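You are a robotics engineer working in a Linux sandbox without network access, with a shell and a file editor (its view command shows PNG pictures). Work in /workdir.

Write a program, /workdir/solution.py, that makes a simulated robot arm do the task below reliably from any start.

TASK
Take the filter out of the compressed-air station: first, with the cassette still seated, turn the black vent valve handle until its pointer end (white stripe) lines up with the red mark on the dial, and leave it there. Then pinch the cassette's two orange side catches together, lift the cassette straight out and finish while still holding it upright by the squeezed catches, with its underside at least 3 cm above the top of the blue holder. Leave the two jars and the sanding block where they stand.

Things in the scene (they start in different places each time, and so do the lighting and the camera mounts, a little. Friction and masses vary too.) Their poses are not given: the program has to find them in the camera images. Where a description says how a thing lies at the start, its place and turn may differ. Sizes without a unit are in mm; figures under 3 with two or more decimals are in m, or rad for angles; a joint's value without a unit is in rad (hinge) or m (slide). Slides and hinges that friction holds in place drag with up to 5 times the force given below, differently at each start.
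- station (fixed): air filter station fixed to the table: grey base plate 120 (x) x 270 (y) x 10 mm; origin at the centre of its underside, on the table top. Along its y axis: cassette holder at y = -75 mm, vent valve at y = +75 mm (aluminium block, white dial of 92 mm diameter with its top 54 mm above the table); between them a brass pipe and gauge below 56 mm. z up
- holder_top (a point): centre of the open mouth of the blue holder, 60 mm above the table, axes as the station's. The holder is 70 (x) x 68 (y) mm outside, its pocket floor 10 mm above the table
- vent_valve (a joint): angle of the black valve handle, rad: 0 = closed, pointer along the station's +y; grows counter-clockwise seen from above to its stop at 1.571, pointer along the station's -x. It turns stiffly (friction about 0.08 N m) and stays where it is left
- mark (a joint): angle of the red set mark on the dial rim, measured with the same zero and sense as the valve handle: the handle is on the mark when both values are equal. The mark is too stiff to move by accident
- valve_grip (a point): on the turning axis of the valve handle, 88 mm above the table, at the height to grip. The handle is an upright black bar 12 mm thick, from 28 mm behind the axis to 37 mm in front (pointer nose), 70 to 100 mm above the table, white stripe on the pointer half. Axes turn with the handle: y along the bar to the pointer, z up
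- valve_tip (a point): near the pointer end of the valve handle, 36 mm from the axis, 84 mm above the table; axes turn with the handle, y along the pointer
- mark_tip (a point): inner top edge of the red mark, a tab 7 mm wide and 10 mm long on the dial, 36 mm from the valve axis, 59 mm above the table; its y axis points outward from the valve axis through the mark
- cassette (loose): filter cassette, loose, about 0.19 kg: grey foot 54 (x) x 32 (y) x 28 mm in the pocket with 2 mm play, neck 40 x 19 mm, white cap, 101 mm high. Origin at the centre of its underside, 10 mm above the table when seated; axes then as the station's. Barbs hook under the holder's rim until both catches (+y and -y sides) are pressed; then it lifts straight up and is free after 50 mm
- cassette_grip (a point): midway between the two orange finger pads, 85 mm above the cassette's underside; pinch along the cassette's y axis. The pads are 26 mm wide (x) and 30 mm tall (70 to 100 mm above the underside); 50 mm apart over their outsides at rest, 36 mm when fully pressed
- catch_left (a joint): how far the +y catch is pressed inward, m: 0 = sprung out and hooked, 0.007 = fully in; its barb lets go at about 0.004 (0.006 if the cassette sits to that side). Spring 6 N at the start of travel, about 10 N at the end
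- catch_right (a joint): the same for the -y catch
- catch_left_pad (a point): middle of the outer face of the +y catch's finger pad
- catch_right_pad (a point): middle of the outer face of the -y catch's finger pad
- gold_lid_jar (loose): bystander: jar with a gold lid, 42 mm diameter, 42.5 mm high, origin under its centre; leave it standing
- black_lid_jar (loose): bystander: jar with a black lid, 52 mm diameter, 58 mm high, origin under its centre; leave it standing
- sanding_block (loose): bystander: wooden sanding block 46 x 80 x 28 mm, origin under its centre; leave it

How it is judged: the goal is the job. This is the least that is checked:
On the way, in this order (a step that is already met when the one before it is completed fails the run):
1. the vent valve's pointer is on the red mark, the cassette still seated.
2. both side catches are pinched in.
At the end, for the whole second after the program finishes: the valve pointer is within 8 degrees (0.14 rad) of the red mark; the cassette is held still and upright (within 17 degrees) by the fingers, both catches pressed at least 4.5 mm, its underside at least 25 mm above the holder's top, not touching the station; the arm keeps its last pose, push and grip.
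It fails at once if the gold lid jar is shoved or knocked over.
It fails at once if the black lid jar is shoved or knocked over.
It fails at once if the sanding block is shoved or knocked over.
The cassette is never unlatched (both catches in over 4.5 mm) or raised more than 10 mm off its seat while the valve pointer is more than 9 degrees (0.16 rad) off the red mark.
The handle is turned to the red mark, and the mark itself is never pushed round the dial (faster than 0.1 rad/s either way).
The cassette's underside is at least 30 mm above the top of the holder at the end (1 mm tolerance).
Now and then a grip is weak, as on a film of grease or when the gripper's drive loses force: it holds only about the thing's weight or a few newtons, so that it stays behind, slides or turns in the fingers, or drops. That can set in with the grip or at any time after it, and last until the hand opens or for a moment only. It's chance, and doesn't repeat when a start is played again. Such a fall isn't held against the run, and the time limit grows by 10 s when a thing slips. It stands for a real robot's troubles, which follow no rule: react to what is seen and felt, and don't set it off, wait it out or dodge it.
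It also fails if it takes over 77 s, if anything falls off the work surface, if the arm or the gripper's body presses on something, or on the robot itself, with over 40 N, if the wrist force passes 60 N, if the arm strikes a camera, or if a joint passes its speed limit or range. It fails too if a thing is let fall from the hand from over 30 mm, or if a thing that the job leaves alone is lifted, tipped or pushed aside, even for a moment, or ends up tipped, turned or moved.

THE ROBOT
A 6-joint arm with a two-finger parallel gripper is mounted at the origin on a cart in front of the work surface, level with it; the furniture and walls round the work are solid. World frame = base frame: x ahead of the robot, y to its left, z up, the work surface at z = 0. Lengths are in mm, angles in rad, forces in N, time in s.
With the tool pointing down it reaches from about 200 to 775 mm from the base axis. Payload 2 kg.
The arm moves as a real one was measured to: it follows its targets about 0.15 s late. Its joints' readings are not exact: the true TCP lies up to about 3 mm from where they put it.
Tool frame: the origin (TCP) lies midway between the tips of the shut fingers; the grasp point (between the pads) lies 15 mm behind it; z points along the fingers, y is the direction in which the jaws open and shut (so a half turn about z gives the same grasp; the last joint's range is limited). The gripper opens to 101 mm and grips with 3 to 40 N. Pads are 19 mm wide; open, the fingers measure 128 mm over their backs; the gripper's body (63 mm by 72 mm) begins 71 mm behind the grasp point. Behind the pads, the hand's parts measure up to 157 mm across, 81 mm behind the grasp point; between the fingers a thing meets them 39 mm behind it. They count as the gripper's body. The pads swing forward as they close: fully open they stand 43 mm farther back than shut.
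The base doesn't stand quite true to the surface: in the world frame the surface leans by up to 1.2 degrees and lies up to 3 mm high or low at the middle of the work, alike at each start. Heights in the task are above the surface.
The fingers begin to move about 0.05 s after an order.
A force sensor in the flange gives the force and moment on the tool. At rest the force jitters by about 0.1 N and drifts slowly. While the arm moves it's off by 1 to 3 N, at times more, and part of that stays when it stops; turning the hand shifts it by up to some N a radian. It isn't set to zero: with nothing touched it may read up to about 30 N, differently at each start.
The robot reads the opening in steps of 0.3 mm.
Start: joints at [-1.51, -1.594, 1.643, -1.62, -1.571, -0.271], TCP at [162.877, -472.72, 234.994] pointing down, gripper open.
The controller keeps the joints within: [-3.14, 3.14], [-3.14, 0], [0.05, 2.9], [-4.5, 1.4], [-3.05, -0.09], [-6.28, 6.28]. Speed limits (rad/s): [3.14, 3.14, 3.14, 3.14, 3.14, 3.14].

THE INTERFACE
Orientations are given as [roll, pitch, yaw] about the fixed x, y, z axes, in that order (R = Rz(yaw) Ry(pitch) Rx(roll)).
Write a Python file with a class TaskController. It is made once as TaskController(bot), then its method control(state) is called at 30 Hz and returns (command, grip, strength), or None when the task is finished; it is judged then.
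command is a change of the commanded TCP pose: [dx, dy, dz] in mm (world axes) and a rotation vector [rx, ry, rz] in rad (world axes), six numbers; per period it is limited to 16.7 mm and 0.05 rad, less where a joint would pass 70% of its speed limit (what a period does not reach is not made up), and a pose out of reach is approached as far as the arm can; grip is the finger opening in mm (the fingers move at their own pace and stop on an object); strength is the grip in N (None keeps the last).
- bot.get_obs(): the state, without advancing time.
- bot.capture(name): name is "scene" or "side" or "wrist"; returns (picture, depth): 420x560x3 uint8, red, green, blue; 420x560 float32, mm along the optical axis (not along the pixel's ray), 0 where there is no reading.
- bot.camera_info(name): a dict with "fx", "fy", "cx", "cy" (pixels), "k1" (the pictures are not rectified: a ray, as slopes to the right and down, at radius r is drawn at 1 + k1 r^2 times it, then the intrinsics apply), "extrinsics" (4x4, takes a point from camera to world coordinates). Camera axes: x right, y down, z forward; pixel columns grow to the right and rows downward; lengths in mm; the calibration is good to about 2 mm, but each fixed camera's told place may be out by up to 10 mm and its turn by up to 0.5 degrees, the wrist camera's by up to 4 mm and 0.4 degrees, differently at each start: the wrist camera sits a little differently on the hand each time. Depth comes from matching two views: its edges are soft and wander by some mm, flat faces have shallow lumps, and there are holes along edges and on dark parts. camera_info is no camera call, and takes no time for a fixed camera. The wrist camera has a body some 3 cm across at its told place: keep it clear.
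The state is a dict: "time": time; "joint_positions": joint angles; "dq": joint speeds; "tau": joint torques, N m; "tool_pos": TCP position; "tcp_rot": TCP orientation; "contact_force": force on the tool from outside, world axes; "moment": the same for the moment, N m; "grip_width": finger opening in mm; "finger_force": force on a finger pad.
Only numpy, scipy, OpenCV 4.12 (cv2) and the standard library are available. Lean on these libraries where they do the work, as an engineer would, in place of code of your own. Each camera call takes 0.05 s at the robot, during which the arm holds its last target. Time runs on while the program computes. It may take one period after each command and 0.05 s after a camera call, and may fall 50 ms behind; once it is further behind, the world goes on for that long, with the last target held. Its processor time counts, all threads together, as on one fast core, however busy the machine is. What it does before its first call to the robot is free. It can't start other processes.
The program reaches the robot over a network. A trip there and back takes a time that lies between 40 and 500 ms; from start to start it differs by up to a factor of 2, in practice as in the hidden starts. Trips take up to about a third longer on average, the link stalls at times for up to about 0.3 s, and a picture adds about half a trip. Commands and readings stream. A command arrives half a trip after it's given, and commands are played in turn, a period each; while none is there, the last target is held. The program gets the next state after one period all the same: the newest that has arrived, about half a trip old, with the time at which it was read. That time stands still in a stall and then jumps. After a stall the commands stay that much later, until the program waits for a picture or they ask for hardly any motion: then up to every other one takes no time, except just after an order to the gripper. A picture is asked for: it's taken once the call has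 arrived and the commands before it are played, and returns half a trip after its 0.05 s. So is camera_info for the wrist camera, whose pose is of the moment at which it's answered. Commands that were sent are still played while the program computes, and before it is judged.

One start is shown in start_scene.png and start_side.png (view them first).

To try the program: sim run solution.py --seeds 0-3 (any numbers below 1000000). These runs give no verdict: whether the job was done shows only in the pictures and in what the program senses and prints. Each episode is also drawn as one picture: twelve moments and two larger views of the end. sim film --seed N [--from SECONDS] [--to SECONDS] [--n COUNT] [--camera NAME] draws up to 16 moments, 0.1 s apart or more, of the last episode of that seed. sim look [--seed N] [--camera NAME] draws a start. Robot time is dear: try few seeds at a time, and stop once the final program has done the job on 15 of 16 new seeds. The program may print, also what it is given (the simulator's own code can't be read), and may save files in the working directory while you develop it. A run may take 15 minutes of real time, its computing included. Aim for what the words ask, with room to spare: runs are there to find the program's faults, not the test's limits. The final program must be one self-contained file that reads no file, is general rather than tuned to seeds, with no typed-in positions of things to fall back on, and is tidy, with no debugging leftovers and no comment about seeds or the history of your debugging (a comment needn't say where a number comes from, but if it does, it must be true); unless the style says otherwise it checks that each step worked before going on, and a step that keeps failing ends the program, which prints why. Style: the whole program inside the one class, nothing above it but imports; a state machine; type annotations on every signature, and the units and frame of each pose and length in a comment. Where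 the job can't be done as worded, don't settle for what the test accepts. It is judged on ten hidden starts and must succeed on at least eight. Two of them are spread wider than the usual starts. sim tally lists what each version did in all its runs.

View /workdir/start_scene.png

View /workdir/start_side.png

```bash
cd /workdir; ls -la; sim --help; sim run --help; sim look --help; sim film --help; nproc; python3 -V
```

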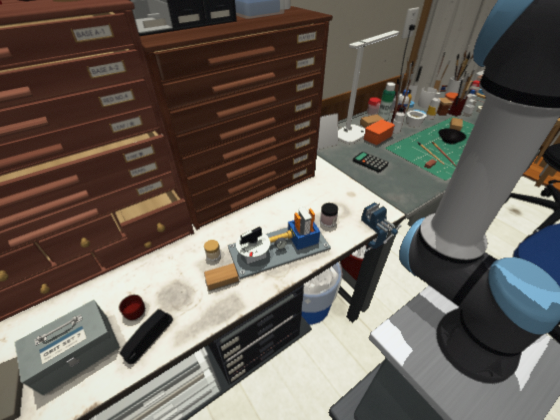

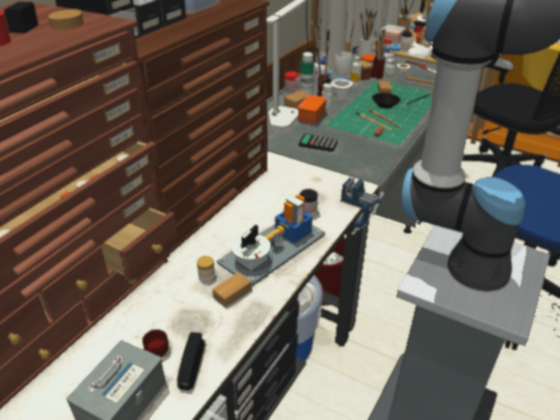

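```text
total 672
drwxr-xr-x  3 agent agent   4096 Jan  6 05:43 .
drwxr-xr-x 23 root  root    4096 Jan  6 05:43 ..
drwxr-xr-x  2 agent agent   4096 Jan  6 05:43 pics
-rw-r--r--  1 agent agent 353262 Jan  1  1970 start_scene.png
-rw-r--r--  1 agent agent 318656 Jan  1  1970 start_side.png
usage: sim [-h] {run,look,film,tally} ...

positional arguments:
  {run,look,film,tally}

options:
  -h, --help            show this help message and exit
usage: sim run [-h] [--seeds SEEDS] [--film] program

positional arguments:
  program

options:
  -h, --help     show this help message and exit
  --seeds SEEDS
  --film
usage: sim look [-h] [--seed SEED] [--camera CAMERA]

options:
  -h, --help       show this help message and exit
  --seed SEED
  --camera CAMERA
usage: sim film [-h] [--seed SEED] [--from START] [--to STOP] [--n N]
                [--camera CAMERA]

options:
  -h, --help       show this help message and exit
  --seed SEED
  --from START
  --to STOP
  --n N
  --camera CAMERA
4
Python 3.13.15
```

```bash
cd /workdir; mkdir -p dev; cat > dev/probe.py <<'E'
import numpy as np, pickle, time
class TaskController:
    def __init__(s, bot):
        s.bot=bot
        d={'obs':bot.get_obs()}
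        print(d['obs'])
        for n in ('scene','side','wrist'):
            d[n]=(bot.capture(n), bot.camera_info(n))
            print(n,d[n][1], bot.get_obs()['time'])
        pickle.dump(d,open('/workdir/dev/p_%d.pkl'%(time.time()*1000),'wb'))
    def control(s,st):
        return None
E
sim run dev/probe.py --seeds 0-3; ls dev pics; sim look --seed 1 --camera wrist; python3 -c "import matplotlib, PIL"
```

```text
seed 0: ran (2.02 s)
  peaks (forces smoothed over 0.04 s; joint_speed as a share of its limit): {'wrist_N': 0.02, 'joint_speed': 0.0}
  printed:
    {'time': 0.0, 'joint_positions': array([-1.510332, -1.593912,  1.64346 , -1.620288, -1.5708  , -0.27138 ]), 'dq': array([ 0.00111431, -0.00055961, -0.00238871, -0.00118059, -0.00188902,
           -0.00025148]), 'tau': array([-2.46180385e-01, -2.11892155e+01, -2.25398516e+01, -2.42427997e+00,
           -1.84877486e-02,  2.33553899e-03]), 'tool_pos': array([ 162.86042764, -472.69941521,  234.96895707]), 'tcp_rot': array([-3.14158109e+00,  5.52499843e-05, -1.23895200e+00]), 'contact_force': array([  4.99616714,   9.53935335, -15.97437966]), 'moment': array([ 0.32083577, -0.01810452,  0.09064552]), 'finger_force': 0.0, 'grip_width': 100.76400000000001}
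    scene {'fx': 302.80304571495407, 'fy': 302.80304571495407, 'cx': 275.5710419134403, 'cy': 209.06574883467417, 'k1': -0.005345312571430514, 'extrinsics': array([[-6.57407880e-01, -5.10628377e-01,  5.54142166e-01,
             1.92271683e+01],
           [-7.52935825e-01,  4.74452901e-01, -4.56050531e-01,
             5.02087316e+02],
           [-3.00420158e-02, -7.17044702e-01, -6.96379475e-01,
             6.61498020e+02],
           [ 0.00000000e+00,  0.00000000e+00,  0.00000000e+00,
             1.00000000e+00]])} 0.1583
    side {'fx': 531.5919480953843, 'fy': 531.5919480953843, 'cx': 279.43063570681744, 'cy': 206.63213412076013, 'k1': -0.10416523339836625, 'extrinsics': array([[-8.60065756e-01, -2.78591399e-01,  4.27403472e-01,
            -7.58247246e+01],
           [-5.09768845e-01,  5.03024127e-01, -6.97927254e-01,
             1.05727998e+03],
           [-2.05577284e-02, -8.18140306e-01, -5.74651042e-01,
             8.42708732e+02],
           [ 0.00000000e+00,  0.00000000e+00,  0.00000000e+00,
             1.00000000e+00]])} 0.3667
    wrist {'fx': 308.00910162038815, 'fy': 308.00910162038815, 'cx': 274.0623497236052, 'cy': 209.62463568617196, 'k1': 0.0011134818416930657, 'extrinsics': array([[-9.45814940e-01, -2.95653590e-01, -1.34249966e-01,
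             2.12580021e+02],
           [-3.24705825e-01,  8.60583396e-01,  3.92380358e-01,
            -5.57204621e+02],
           [-4.75369789e-04,  4.14710951e-01, -9.09953076e-01,
             4.07752491e+02],
           [ 0.00000000e+00,  0.00000000e+00,  0.00000000e+00,
             1.00000000e+00]])} 0.675
seed 1: ran (2.08 s)
  peaks (forces smoothed over 0.04 s; joint_speed as a share of its limit): {'wrist_N': 0.02, 'joint_speed': 0.0}
  printed:
    {'time': 0.0, 'joint_positions': array([-1.510296, -1.593888,  1.643412, -1.620324, -1.570788, -0.271284]), 'dq': array([-0.00046612,  0.00055449, -0.00205163, -0.00032453,  0.00250884,
            0.00174266]), 'tau': array([-2.44899327e-01, -2.11969621e+01, -2.25369278e+01, -2.42340266e+00,
           -1.19597590e-02,  5.47378225e-03]), 'tool_pos': array([ 162.88329396, -472.72392694,  234.98458864]), 'tcp_rot': array([-3.14158562e+00, -5.77018764e-06, -1.23901200e+00]), 'contact_force': array([ 1.40308502, -9.13926162, -4.12042715]), 'moment': array([0.03367689, 0.00316944, 0.02038441]), 'finger_force': 0.0, 'grip_width': 100.76400000000001}
    scene {'fx': 302.80304571495407, 'fy': 302.80304571495407, 'cx': 275.5710419134403, 'cy': 209.06574883467417, 'k1': -0.005345312571430514, 'extrinsics': array([[-6.10855149e-01, -5.40836592e-01,  5.78231586e-01,
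             3.71373845e+01],
           [-7.91594156e-01,  4.31325939e-01, -4.32824013e-01,
             5.21645435e+02],
           [-1.53192180e-02, -7.22117521e-01, -6.91600757e-01,
             6.60576973e+02],
           [ 0.00000000e+00,  0.00000000e+00,  0.00000000e+00,
             1.00000000e+00]])} 0.1667
    side {'fx': 531.5919480953843, 'fy': 531.5919480953843, 'cx': 279.43063570681744, 'cy': 206.63213412076013, 'k1': -0.10416523339836625, 'extrinsics': array([[-8.69935224e-01, -2.80109544e-01,  4.05895738e-01,
            -5.83283015e+01],
           [-4.92963476e-01,  5.17489871e-01, -6.99422079e-01,
             1.06174412e+03],
           [-1.41321336e-02, -8.08543676e-01, -5.88266441e-01,
             8.66559427e+02],
           [ 0.00000000e+00,  0.00000000e+00,  0.00000000e+00,
             1.00000000e+00]])} 0.375
    wrist {'fx': 308.00910162038815, 'fy': 308.00910162038815, 'cx': 274.0623497236052, 'cy': 209.62463568617196, 'k1': 0.0011134818416930657, 'extrinsics': array([[-9.45814948e-01, -2.95653591e-01, -1.34249912e-01,
             2.12582182e+02],
           [-3.24705803e-01,  8.60583443e-01,  3.92380273e-01,
            -5.57204151e+02],
           [-4.75385236e-04,  4.14710853e-01, -9.09953121e-01,
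             4.07752676e+02],
           [ 0.00000000e+00,  0.00000000e+00,  0.00000000e+00,
             1.00000000e+00]])} 0.725
seed 2: ran (2.53 s)
  peaks (forces smoothed over 0.04 s; joint_speed as a share of its limit): {'wrist_N': 0.02, 'joint_speed': 0.0}
  printed:
    {'time': 0.0, 'joint_positions': array([-1.510248, -1.593888,  1.643424, -1.620288, -1.570824, -0.27126 ]), 'dq': array([-0.00075112, -0.00087243,  0.00135333,  0.00059518,  0.00140144,
           -0.00193198]), 'tau': array([-2.46159163e-01, -2.12021694e+01, -2.25400825e+01, -2.42439774e+00,
           -1.79517131e-02, -4.28281647e-03]), 'tool_pos': array([ 162.89301787, -472.7006234 ,  234.97509086]), 'tcp_rot': array([ 3.14157787e+00,  5.01208564e-05, -1.23898800e+00]), 'contact_force': array([ -0.37411625,  -3.44553273, -13.7207879 ]), 'moment': array([ 0.07648244, -0.20569309,  0.05110063]), 'finger_force': 0.0, 'grip_width': 100.76400000000001}
    scene {'fx': 302.80304571495407, 'fy': 302.80304571495407, 'cx': 275.5710419134403, 'cy': 209.06574883467417, 'k1': -0.005345312571430514, 'extrinsics': array([[-6.25040623e-01, -5.39451829e-01,  5.64194953e-01,
             1.32421345e+01],
           [-7.80512359e-01,  4.42247894e-01, -4.41833970e-01,
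             5.04988612e+02],
           [-1.11658862e-02, -7.16525313e-01, -6.97471719e-01,
             6.66088427e+02],
           [ 0.00000000e+00,  0.00000000e+00,  0.00000000e+00,
             1.00000000e+00]])} 0.2417
    side {'fx': 531.5919480953843, 'fy': 531.5919480953843, 'cx': 279.43063570681744, 'cy': 206.63213412076013, 'k1': -0.10416523339836625, 'extrinsics': array([[-8.55647060e-01, -2.78087448e-01,  4.36503700e-01,
            -5.21078477e+01],
           [-5.16416194e-01,  5.14761854e-01, -6.84349726e-01,
             1.05917533e+03],
           [-3.43863855e-02, -8.10979411e-01, -5.84063329e-01,
             8.62393400e+02],
           [ 0.00000000e+00,  0.00000000e+00,  0.00000000e+00,
             1.00000000e+00]])} 0.5833
    wrist {'fx': 308.00910162038815, 'fy': 308.00910162038815, 'cx': 274.0623497236052, 'cy': 209.62463568617196, 'k1': 0.0011134818416930657, 'extrinsics': array([[-9.45814949e-01, -2.95653558e-01, -1.34249977e-01,
             2.12589309e+02],
           [-3.24705801e-01,  8.60583432e-01,  3.92380300e-01,
            -5.57200501e+02],
           [-4.75326569e-04,  4.14710900e-01, -9.09953100e-01,
             4.07750385e+02],
           [ 0.00000000e+00,  0.00000000e+00,  0.00000000e+00,
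             1.00000000e+00]])} 1.1333
seed 3: ran (2.16 s)
  peaks (forces smoothed over 0.04 s; joint_speed as a share of its limit): {'wrist_N': 0.02, 'joint_speed': 0.0}
  printed:
    {'time': 0.0, 'joint_positions': array([-1.510284, -1.593888,  1.6434  , -1.6203  , -1.57074 , -0.271296]), 'dq': array([-0.0011275 ,  0.00129351,  0.0001501 ,  0.00105012, -0.00043487,
           -0.00139528]), 'tau': array([-2.51103528e-01, -2.12109182e+01, -2.25414134e+01, -2.41777013e+00,
           -1.51640361e-02, -8.74624298e-04]), 'tool_pos': array([ 162.90471725, -472.717242  ,  234.98808741]), 'tcp_rot': array([-3.14153616e+00, -7.07223170e-06, -1.23898800e+00]), 'contact_force': array([4.51634486, 0.02061662, 0.49750844]), 'moment': array([-0.01214978, -0.05665969,  0.04378513]), 'finger_force': 0.0, 'grip_width': 100.76400000000001}
    scene {'fx': 302.80304571495407, 'fy': 302.80304571495407, 'cx': 275.5710419134403, 'cy': 209.06574883467417, 'k1': -0.005345312571430514, 'extrinsics': array([[-6.00161881e-01, -5.59999705e-01,  5.71144506e-01,
             2.40581976e+01],
           [-7.99826149e-01,  4.11975144e-01, -4.36525615e-01,
             5.17546372e+02],
           [ 9.15687630e-03, -7.18802345e-01, -6.95154185e-01,
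             6.70791073e+02],
           [ 0.00000000e+00,  0.00000000e+00,  0.00000000e+00,
             1.00000000e+00]])} 0.175
    side {'fx': 531.5919480953843, 'fy': 531.5919480953843, 'cx': 279.43063570681744, 'cy': 206.63213412076013, 'k1': -0.10416523339836625, 'extrinsics': array([[-8.35403982e-01, -3.31443747e-01,  4.38457784e-01,
            -7.64402466e+01],
           [-5.49414281e-01,  4.80887458e-01, -6.83294373e-01,
             1.05851741e+03],
           [ 1.56247980e-02, -8.11721809e-01, -5.83835226e-01,
             8.59583092e+02],
           [ 0.00000000e+00,  0.00000000e+00,  0.00000000e+00,
             1.00000000e+00]])} 0.4167
    wrist {'fx': 308.00910162038815, 'fy': 308.00910162038815, 'cx': 274.0623497236052, 'cy': 209.62463568617196, 'k1': 0.0011134818416930657, 'extrinsics': array([[-9.45814961e-01, -2.95653505e-01, -1.34250008e-01,
             2.12583283e+02],
           [-3.24705765e-01,  8.60583442e-01,  3.92380308e-01,
            -5.57204033e+02],
           [-4.75278977e-04,  4.14710917e-01, -9.09953092e-01,
             4.07752876e+02],
           [ 0.00000000e+00,  0.00000000e+00,  0.00000000e+00,
             1.00000000e+00]])} 0.7917
4 run
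dev:
p_1799214236557.pkl
p_1799214236559.pkl
p_1799214236718.pkl
p_1799214236775.pkl
probe.py

pics:
picture: /workdir/pics/look_1.png
Traceback (most recent call last):
  File "<string>", line 1, in <module>
    import matplotlib, PIL
ModuleNotFoundError: No module named 'matplotlib'
```

```bash
cd /workdir; cat > dev/lib.py <<'E'
import numpy as np, cv2, pickle, glob
def cloud(depth, info):
    v,u=np.mgrid[0:420,0:560]
    x=(u-info['cx'])/info['fx']; y=(v-info['cy'])/info['fy']
    a,b=x.copy(),y.copy()
    for _ in range(6):
        s=1+info['k1']*(a*a+b*b); a=x/s;b=y/s
    P=np.stack([a*depth,b*depth,depth],-1)
    T=info['extrinsics']
    return P@T[:3,:3].T+T[:3,3]
def top(P,img,ok,x0=0,x1=1000,y0=-800,y1=600,res=2):
    p=P[ok];c=img[ok]
    o=np.argsort(p[:,2]);p=p[o];c=c[o]
    H=int((x1-x0)/res);W=int((y1-y0)/res)
    r=((x1-p[:,0])/res).astype(int);q=((y1-p[:,1])/res).astype(int)
    m=(r>=0)&(r<H)&(q>=0)&(q<W)
    im=np.zeros((H,W,3),np.uint8);h=np.full((H,W),-100.)
    im[r[m],q[m]]=c[m];h[r[m],q[m]]=p[m,2]
    return im,h
E
cat > dev/v.py <<'E'
from lib import *
fs=sorted(glob.glob('p_*.pkl'))
rows=[]
for f in fs:
    d=pickle.load(open(f,'rb'))
    r=[]
    for n,(a,b,c,e) in (('scene',(170,170,390,320)),('side',(170,170,390,320))):
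        (img,dep),info=d[n]
        r.append(cv2.resize(img[b:e,a:c],None,fx=3,fy=3,interpolation=cv2.INTER_CUBIC))
    rows.append(np.hstack(r))
cv2.imwrite('a.png',np.vstack(rows)[...,::-1])
d=pickle.load(open(fs[0],'rb'))
Ps=[];Is=[];
for n in ('scene','side','wrist'):
    (img,dep),info=d[n]
    P=cloud(dep,info);Ps.append(P[dep>0]);Is.append(img[dep>0])
P=np.vstack(Ps);I=np.vstack(Is)
im,h=top(P,I,P[:,2]>-100,x0=-200,res=2)
hc=cv2.applyColorMap(np.clip((h+100)/800*255,0,255).astype(np.uint8),cv2.COLORMAP_JET)
o=np.hstack([im[...,::-1],hc]).copy()
for x in range(-200,1000,100): cv2.putText(o,str(x),(0,(1000-x)//2),0,.4,(255,255,255))
for y in range(-700,600,100): cv2.putText(o,str(y),((600-y)//2,10),0,.4,(255,255,255))
cv2.imwrite('b.png',o)
E
cd dev; python3 v.py
```

View /workdir/dev/a.png

View /workdir/dev/b.png

View /workdir/pics/look_1.png

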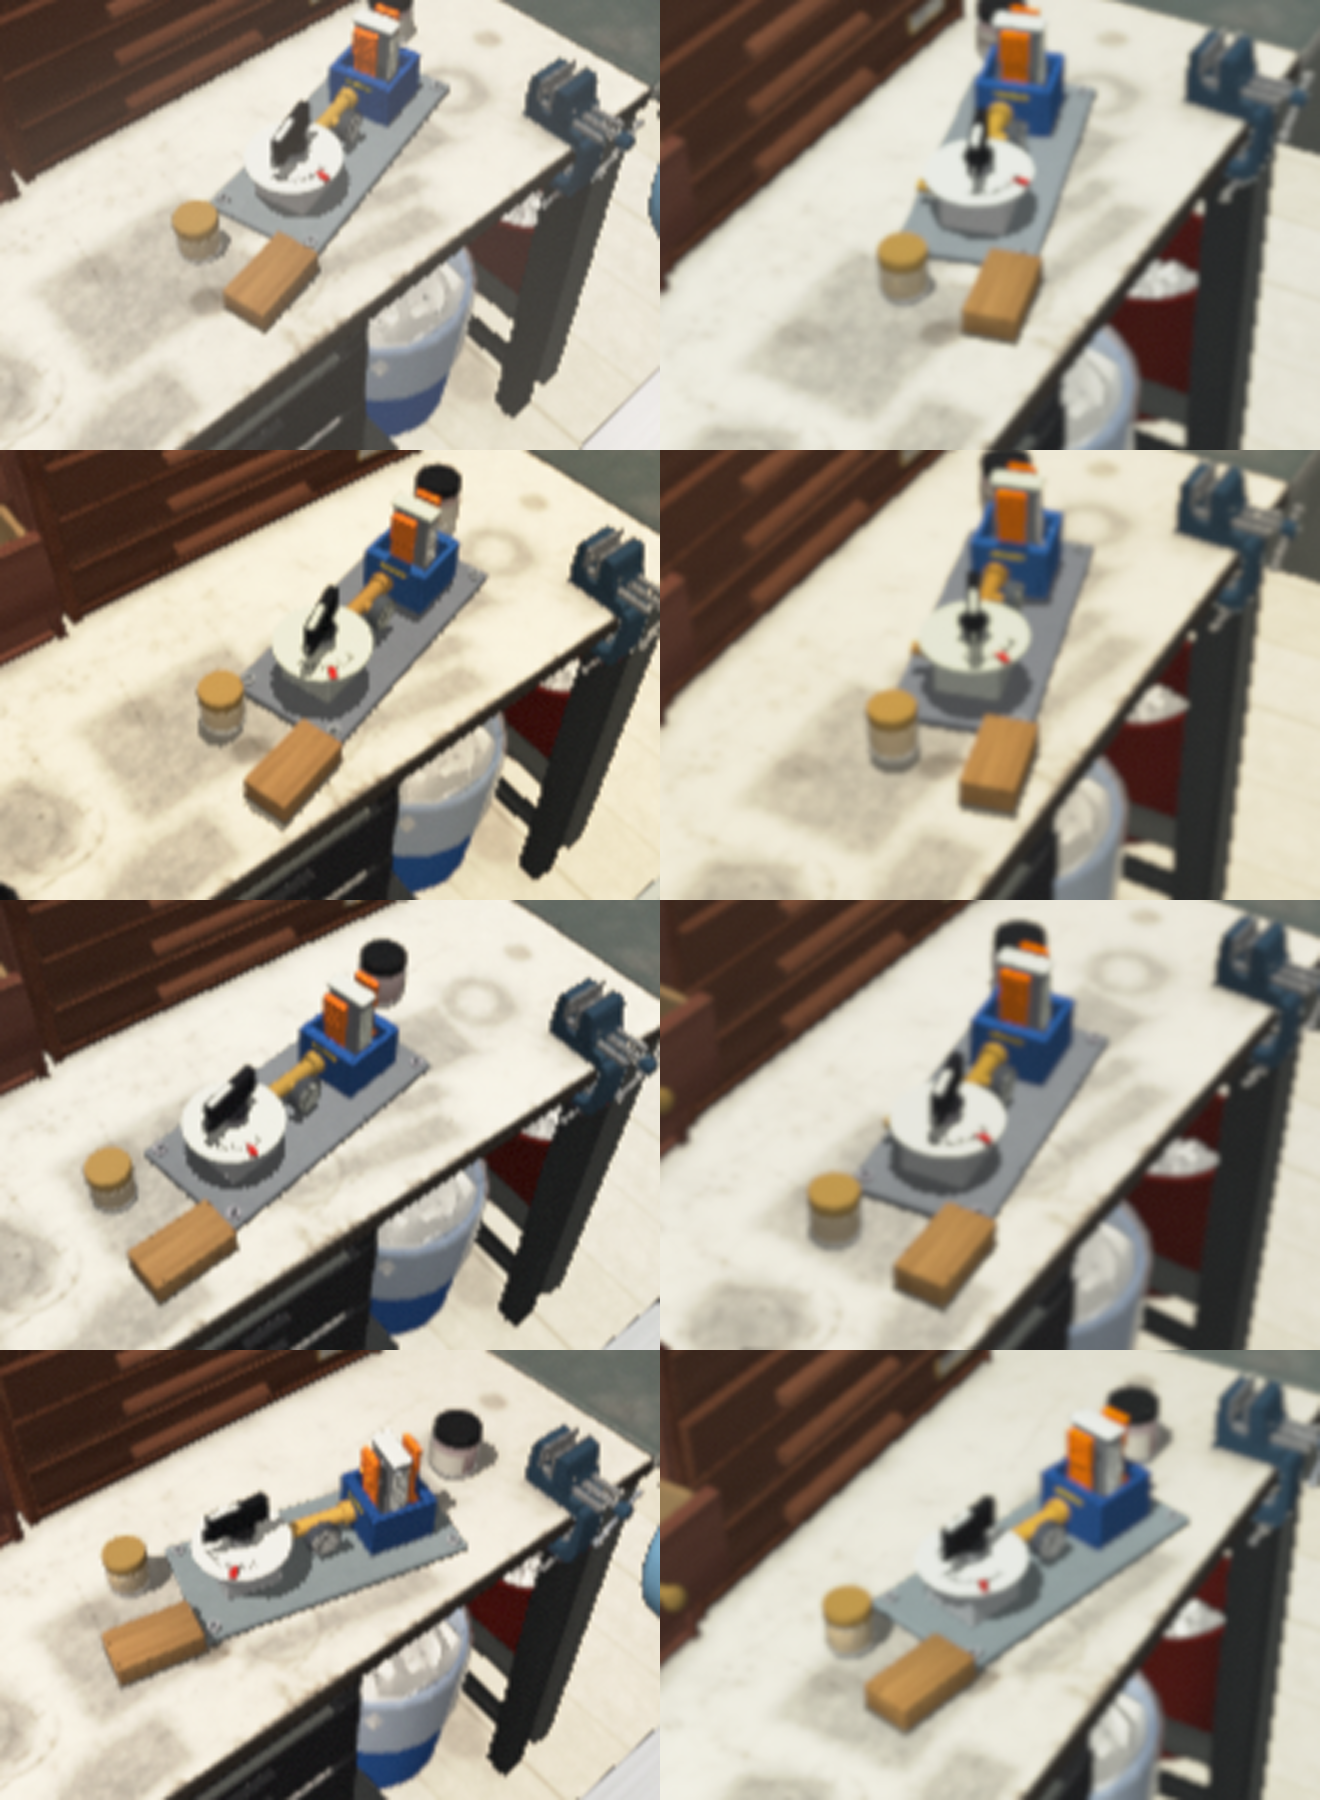

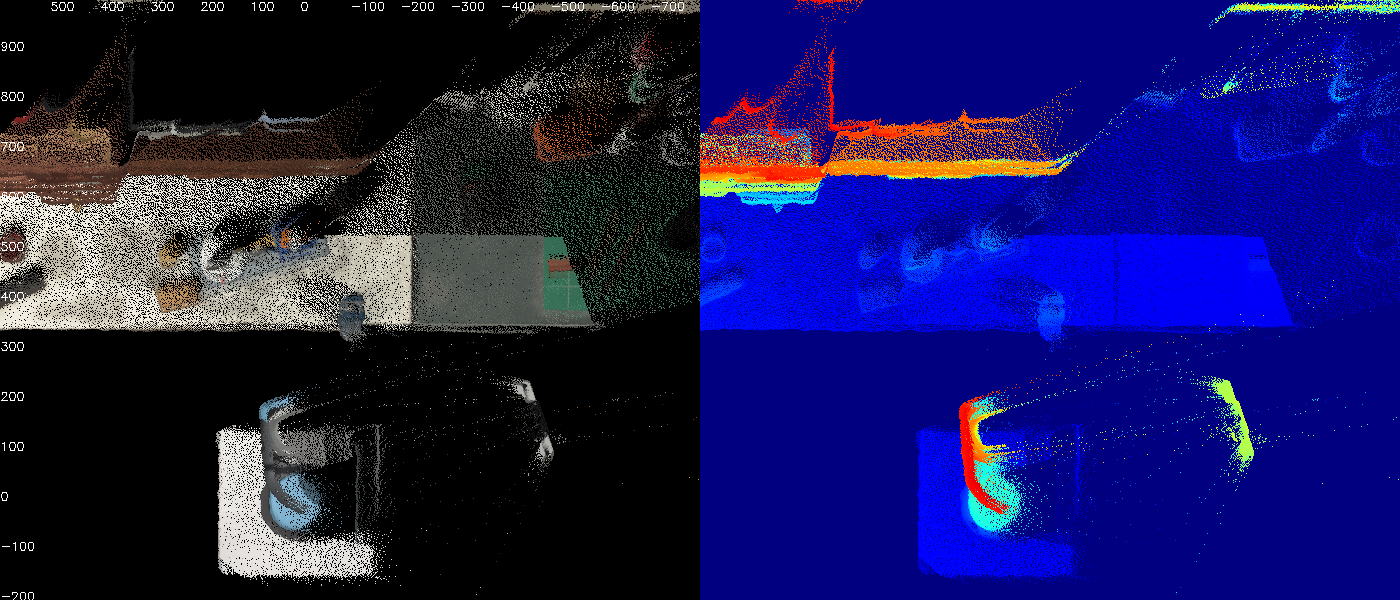

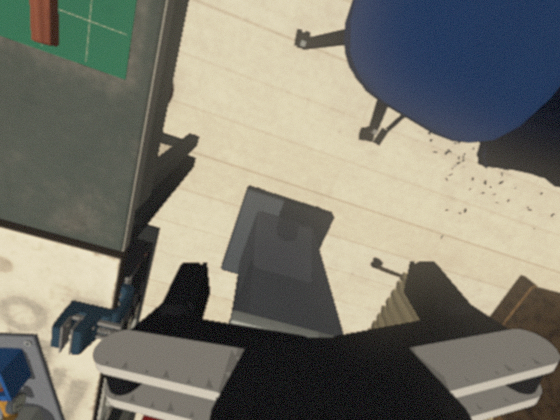

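```bash
cd /workdir/dev; cat > c.py <<'E'
from lib import *
for f in sorted(glob.glob('p_*.pkl')):
    d=pickle.load(open(f,'rb'))
    for n in ('scene','side'):
        (img,dep),info=d[n]
        P=cloud(dep,info);hsv=cv2.cvtColor(img,cv2.COLOR_RGB2HSV);h,s,v=[hsv[...,i].astype(int) for i in range(3)]
        z=P[...,2]
        blue=(h>100)&(h<125)&(s>130)&(v>50)&(dep>0)&(z>0)&(z<85)
        k,lab,st,_=cv2.connectedComponentsWithStats(blue.astype(np.uint8))
        for i in range(1,k):
            if st[i,4]>15: print(n,'blue',st[i,4],np.median(P[lab==i],0).round(),np.median(hsv[lab==i],0))
        o=(h>4)&(h<17)&(s>160)&(v>100)&(dep>0)&(z>50)&(z<130)
        k,lab,st,_=cv2.connectedComponentsWithStats(o.astype(np.uint8))
        for i in range(1,k):
            if st[i,4]>15: print(n,'orange',st[i,4],np.median(P[lab==i],0).round(),np.median(hsv[lab==i],0))
        o=(s<60)&(v>150)&(dep>0)&(z>40)&(z<70)&(P[...,0]>300)
        k,lab,st,_=cv2.connectedComponentsWithStats(o.astype(np.uint8))
        for i in range(1,k):
            if st[i,4]>40: print(n,'white',st[i,4],np.median(P[lab==i],0).round(),np.median(hsv[lab==i],0))
    print()
E
python3 c.py
```

```text
scene orange 50 [ 693. -522.   51.] [  9. 192. 223.]
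scene orange 78 [512.  34.  98.] [ 11. 173. 168.]
scene white 48 [  786. -1477.    54.] [ 21.  20. 194.]
scene white 126 [ 798. -962.   60.] [ 21.   19.  172.5]
scene white 123 [ 799. -313.   53.] [ 20.  17. 166.]
scene white 420 [465. 166.  58.] [ 25.   9. 238.]
side blue 239 [505.  31.  26.] [107. 170. 114.]
side orange 115 [524.  31.  70.] [ 14. 239. 165.]
side white 77 [496. 170.  46.] [ 42.   8. 225.]
side white 124 [510. 678.  62.] [ 58.5  14.5 153. ]
side white 1753 [461. 740.  62.] [ 66.  17. 155.]

scene blue 321 [489.  65.  36.] [107. 167.  85.]
scene orange 19 [532.  12.  85.] [ 12. 217. 209.]
scene orange 108 [507.  66.  80.] [ 12. 221. 141.]
scene white 56 [  795. -1508.    45.] [ 21.  43. 195.]
scene white 79 [ 823. -992.   50.] [ 20.  39. 157.]
scene white 103 [ 830. -318.   54.] [ 20.  37. 169.]
scene white 148 [486. 219.  45.] [ 27.  26. 238.]
scene white 248 [453. 178.  46.] [ 27.  26. 237.]
side blue 80 [521.  73.  50.] [107.  161.5 113. ]
side blue 211 [475.  61.  37.] [107. 167. 101.]
side orange 26 [ 740. -528.   51.] [ 11. 227. 226.]
side orange 21 [ 708. -518.   52.] [ 11. 227. 227.]
side orange 143 [499.  60.  85.] [ 14. 238. 155.]
side white 148 [ 814. -989.   59.] [ 22.  30. 162.]
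side white 45 [  641. -1089.    55.] [ 23.  29. 167.]
side white 58 [ 722. -654.   52.] [ 21.  30. 164.]
side white 471 [462. 191.  50.] [ 32.  22. 227.]
side white 233 [525. 651.  66.] [ 41.  24. 152.]
side white 155 [516. 743.  67.] [ 41.  23. 153.]

scene blue 346 [468. 139.  49.] [108.  175.   78.5]
scene orange 60 [  745. -1067.    55.] [  9.  197.  188.5]
scene orange 180 [ 731. -522.   54.] [  9. 197. 225.]
scene orange 96 [489. 140.  93.] [ 12.  218.  135.5]
scene white 102 [ 812. -309.   57.] [ 21.  16. 156.]
scene white 447 [457. 272.  56.] [ 27.  11. 239.]
side blue 365 [473. 133.  54.] [107. 168.  87.]
side orange 84 [  733. -1062.    70.] [ 10.  204.5 184. ]
side orange 331 [ 724. -528.   61.] [ 11. 217. 218.]
side orange 130 [494. 126.  87.] [ 13. 235. 133.]
side white 107 [ 725. -779.   50.] [ 24.  17. 180.]
side white 559 [464. 265.  57.] [ 30.  10. 228.]
side white 48 [550. 713.  54.] [ 40.5  16.5 172. ]

scene blue 342 [421.  96.  36.] [108. 174.  84.]
scene orange 30 [441.  56.  76.] [ 11. 204. 167.]
scene orange 67 [449. 101.  78.] [ 12. 219. 194.]
scene white 58 [  792. -1161.    55.] [ 18.  23. 171.]
scene white 237 [ 823. -964.   52.] [ 19.  24. 176.]
scene white 52 [  639. -1058.    51.] [ 19.  22. 188.]
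scene white 50 [ 719. -626.   58.] [ 18.  23. 177.]
scene white 117 [ 816. -311.   55.] [ 18.  21. 175.]
scene white 317 [468. 235.  46.] [ 23.  11. 240.]
side blue 421 [438. 106.  38.] [108. 173. 117.]
side orange 121 [466. 103.  84.] [ 14. 242. 206.]
side white 65 [  864. -1662.    57.] [ 25.  26. 170.]
side white 86 [  803. -1139.    59.] [ 30.  13. 178.]
side white 194 [ 847. -959.   56.] [ 27.  14. 195.]
side white 76 [  660. -1054.    56.] [ 30.   13.  190.5]
side white 49 [ 734. -877.   56.] [ 27.  14. 189.]
side white 62 [ 737. -626.   54.] [ 30.   12.5 183. ]
side white 374 [488. 242.  48.] [ 40.5   7.  229. ]
side white 90 [545. 747.  59.] [ 57.  17. 162.]
```

```bash
cd /workdir/dev; cat > probe2.py <<'E'
import numpy as np, pickle, time, cv2, sys
from scipy.spatial.transform import Rotation as Rot
def cloud(depth, info):
    v,u=np.mgrid[0:420,0:560]
    x=(u-info['cx'])/info['fx']; y=(v-info['cy'])/info['fy']
    s=1+info['k1']*(x*x+y*y)
    P=np.stack([x/s*depth,y/s*depth,depth],-1)
    T=info['extrinsics']
    return P@T[:3,:3].T+T[:3,3]
class TaskController:
    def __init__(s, bot):
        s.bot=bot; s.st=bot.get_obs(); s.p=s.st['tool_pos'].copy(); s.yaw=s.st['tcp_rot'][2]; s.g=s.run(); s.grip=101; s.views=[]
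    def move(s,p,yaw):
        p0,y0=s.p.copy(),s.yaw
        T=max(np.linalg.norm(p-p0)/250,abs(yaw-y0)/1.3)*1.5+.1
        n=int(T*30)
        for i in range(1,n+1):
            a=i/n;a=a*a*(3-2*a)
            q=p0+a*(p-p0);y=y0+a*(yaw-y0)
            c=np.r_[q-s.p,0,0,y-s.yaw];s.p=q;s.yaw=y
            yield c
        for i in range(20): yield np.zeros(6)
        print(s.st['time'],s.p-s.st['tool_pos'],s.yaw,s.st['tcp_rot'],s.st['contact_force'],s.st['joint_positions'])
    def shot(s):
        c=s.bot.capture('wrist');i=s.bot.camera_info('wrist');s.views.append((c,i,s.bot.get_obs()))
    def run(s):
        img,dep=s.bot.capture('scene');info=s.bot.camera_info('scene')
        P=cloud(dep,info);hsv=cv2.cvtColor(img,cv2.COLOR_RGB2HSV);h,sa,v=[hsv[...,i].astype(int) for i in range(3)];z=P[...,2]
        blue=(h>100)&(h<125)&(sa>110)&(v>50)&(dep>0)&(z>0)&(z<85)&(P[...,0]>380)
        H=np.median(P[blue],0)
        w=(sa<60)&(v>170)&(z>40)&(z<70)&(abs(np.linalg.norm(P[...,:2]-H[:2],axis=-1)-150)<70)
        D=np.median(P[w],0);print(H,D)
        th=np.arctan2(*(D-H)[1::-1])-np.pi/2
        M=(H+D)/2
        yield from s.move(np.r_[M[:2],220],np.pi/2+th); s.shot()
        yield from s.move(np.r_[D[:2],130],np.pi/2+th); s.shot()
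        yield from s.move(np.r_[D[:2],130],np.pi+th); s.shot()
        yield from s.move(np.r_[D[:2],130],1.5*np.pi+th); s.shot()
        yield from s.move(np.r_[H[:2],140],np.pi+th); s.shot()
        s.grip=0
        for i in range(40): yield np.zeros(6)
        s.shot()
        pickle.dump(s.views,open('/workdir/dev/w_%d.pkl'%(D[1]),'wb'))
    def control(s,st):
        s.st=st
        c=next(s.g,None)
        return None if c is None else (c,s.grip,10)
E
cd ..; sim run dev/probe2.py --seeds 4-5; cd dev; python3 -c "
from lib import *
for k,f in enumerate(sorted(glob.glob('w_*.pkl'))):
    V=pickle.load(open(f,'rb'));I=[v[0][0] for v in V]
    cv2.imwrite('w%d.png'%k,np.vstack([np.hstack(I[:3]),np.hstack(I[3:])])[...,::-1])
    I=[cv2.applyColorMap(np.clip((cloud(v[0][1],v[1])[...,2]+10)*2*(v[0][1]>0),0,255).astype(np.uint8),cv2.COLORMAP_JET) for v in V]
    cv2.imwrite('d%d.png'%k,np.vstack([np.hstack(I[:3]),np.hstack(I[3:])]))
"
```

View /workdir/dev/w0.png

View /workdir/dev/d0.png

View /workdir/dev/w1.png

```text
seed 4: ran (20.59 s)
  peaks (forces smoothed over 0.04 s; joint_speed as a share of its limit): {'wrist_N': 1.0, 'joint_speed': 0.39}
  printed:
    [498.58957759  90.41372624  58.2957712 ] [508.34036791 228.44977052  58.17291418]
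    5.3167 [0.0843805  0.0836248  0.00968286] 1.500274021076156 [-3.14151046e+00 -1.04938118e-05  1.49990400e+00] [-6.28100221  0.75634729 -3.07523915] [ 0.049968 -1.523208  1.610112 -1.65762  -1.570776 -1.449936]
    7.325 [ 0.01386534  0.03584739 -0.03155382] 1.500274021076156 [-3.14157981e+00  3.18420515e-05  1.50027600e+00] [-5.76399193  1.0880706  -2.86504996] [ 0.179496 -1.411368  1.72002  -1.879428 -1.570824 -1.32078 ]
    10.4417 [ 0.01735766  0.01515187 -0.03550085] 3.0710703478710526 [3.14158639e+00 3.93473455e-05 3.07090800e+00] [-9.73569127  3.05223028 -2.84133788] [ 0.17952  -1.411404  1.720068 -1.8795   -1.5708   -2.891388]
    13.6 [-0.01553975  0.00357762 -0.05459995] 4.641866674665949 [-3.14152734e+00  5.00544599e-05 -1.64145330e+00] [-11.62373586   0.09527282  -2.70968659] [ 0.179508 -1.411368  1.719984 -1.879488 -1.570764 -4.462224]
    16.7333 [0.02874936 0.02257511 0.00179485] 3.0710703478710526 [ 3.14158268e+00 -9.21636871e-05  3.07112400e+00] [-9.47748559  4.1463653  -3.23705772] [-0.088296 -1.538544  1.834356 -1.866516 -1.570788 -3.15942 ]
seed 5: ran (19.72 s)
  peaks (forces smoothed over 0.04 s; joint_speed as a share of its limit): {'wrist_N': 0.9, 'joint_speed': 0.39}
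  printed:
    [520.11415802  15.43768809  46.31413258] [553.26729668 153.4658794   54.6512935 ]
    4.9833 [ 0.01942116 -0.00796153  0.02832857] 1.3350706921676039 [-3.14157135e+00 -5.35263024e-06  1.33502400e+00] [  2.31126172 -16.2140358   -2.16410099] [-0.093132 -1.486248  1.57056  -1.655088 -1.570788 -1.428156]
    6.8917 [0.03419265 0.02369793 0.04283062] 1.3350706921676039 [-3.14151430e+00  6.29250642e-05  1.33500000e+00] [  2.49927128 -16.04689282  -1.78874571] [ 0.035004 -1.372068  1.672944 -1.87158  -1.570836 -1.299996]
    9.95 [ 0.00209656 -0.01355481  0.01414031] 2.9058670189625007 [3.14157401e+00 3.59984620e-05 2.90575200e+00] [  5.38961621 -14.26493094  -1.61724224] [ 0.03504  -1.372092  1.672932 -1.871676 -1.570788 -2.870712]
    12.9917 [ 0.00412805 -0.0134836  -0.00813014] 4.476663345757397 [-3.14156822e+00  1.54287519e-05 -1.80666931e+00] [  3.14511258 -11.73236821  -1.50202858] [ 0.03504  -1.372104  1.672884 -1.871604 -1.570788 -4.441476]
    16.05 [ 0.01871467 -0.03023414  0.05948164] 2.9058670189625007 [ 3.14157278e+00 -9.24245849e-05  2.90598000e+00] [  5.10566002 -13.37175152  -2.31504376] [-0.230748 -1.505712  1.799868 -1.86486  -1.570776 -3.136728]
seed 4 drawn, picture: /workdir/pics/film_6_4.png
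seed 5 drawn, picture: /workdir/pics/film_6_5.png
2 run
```

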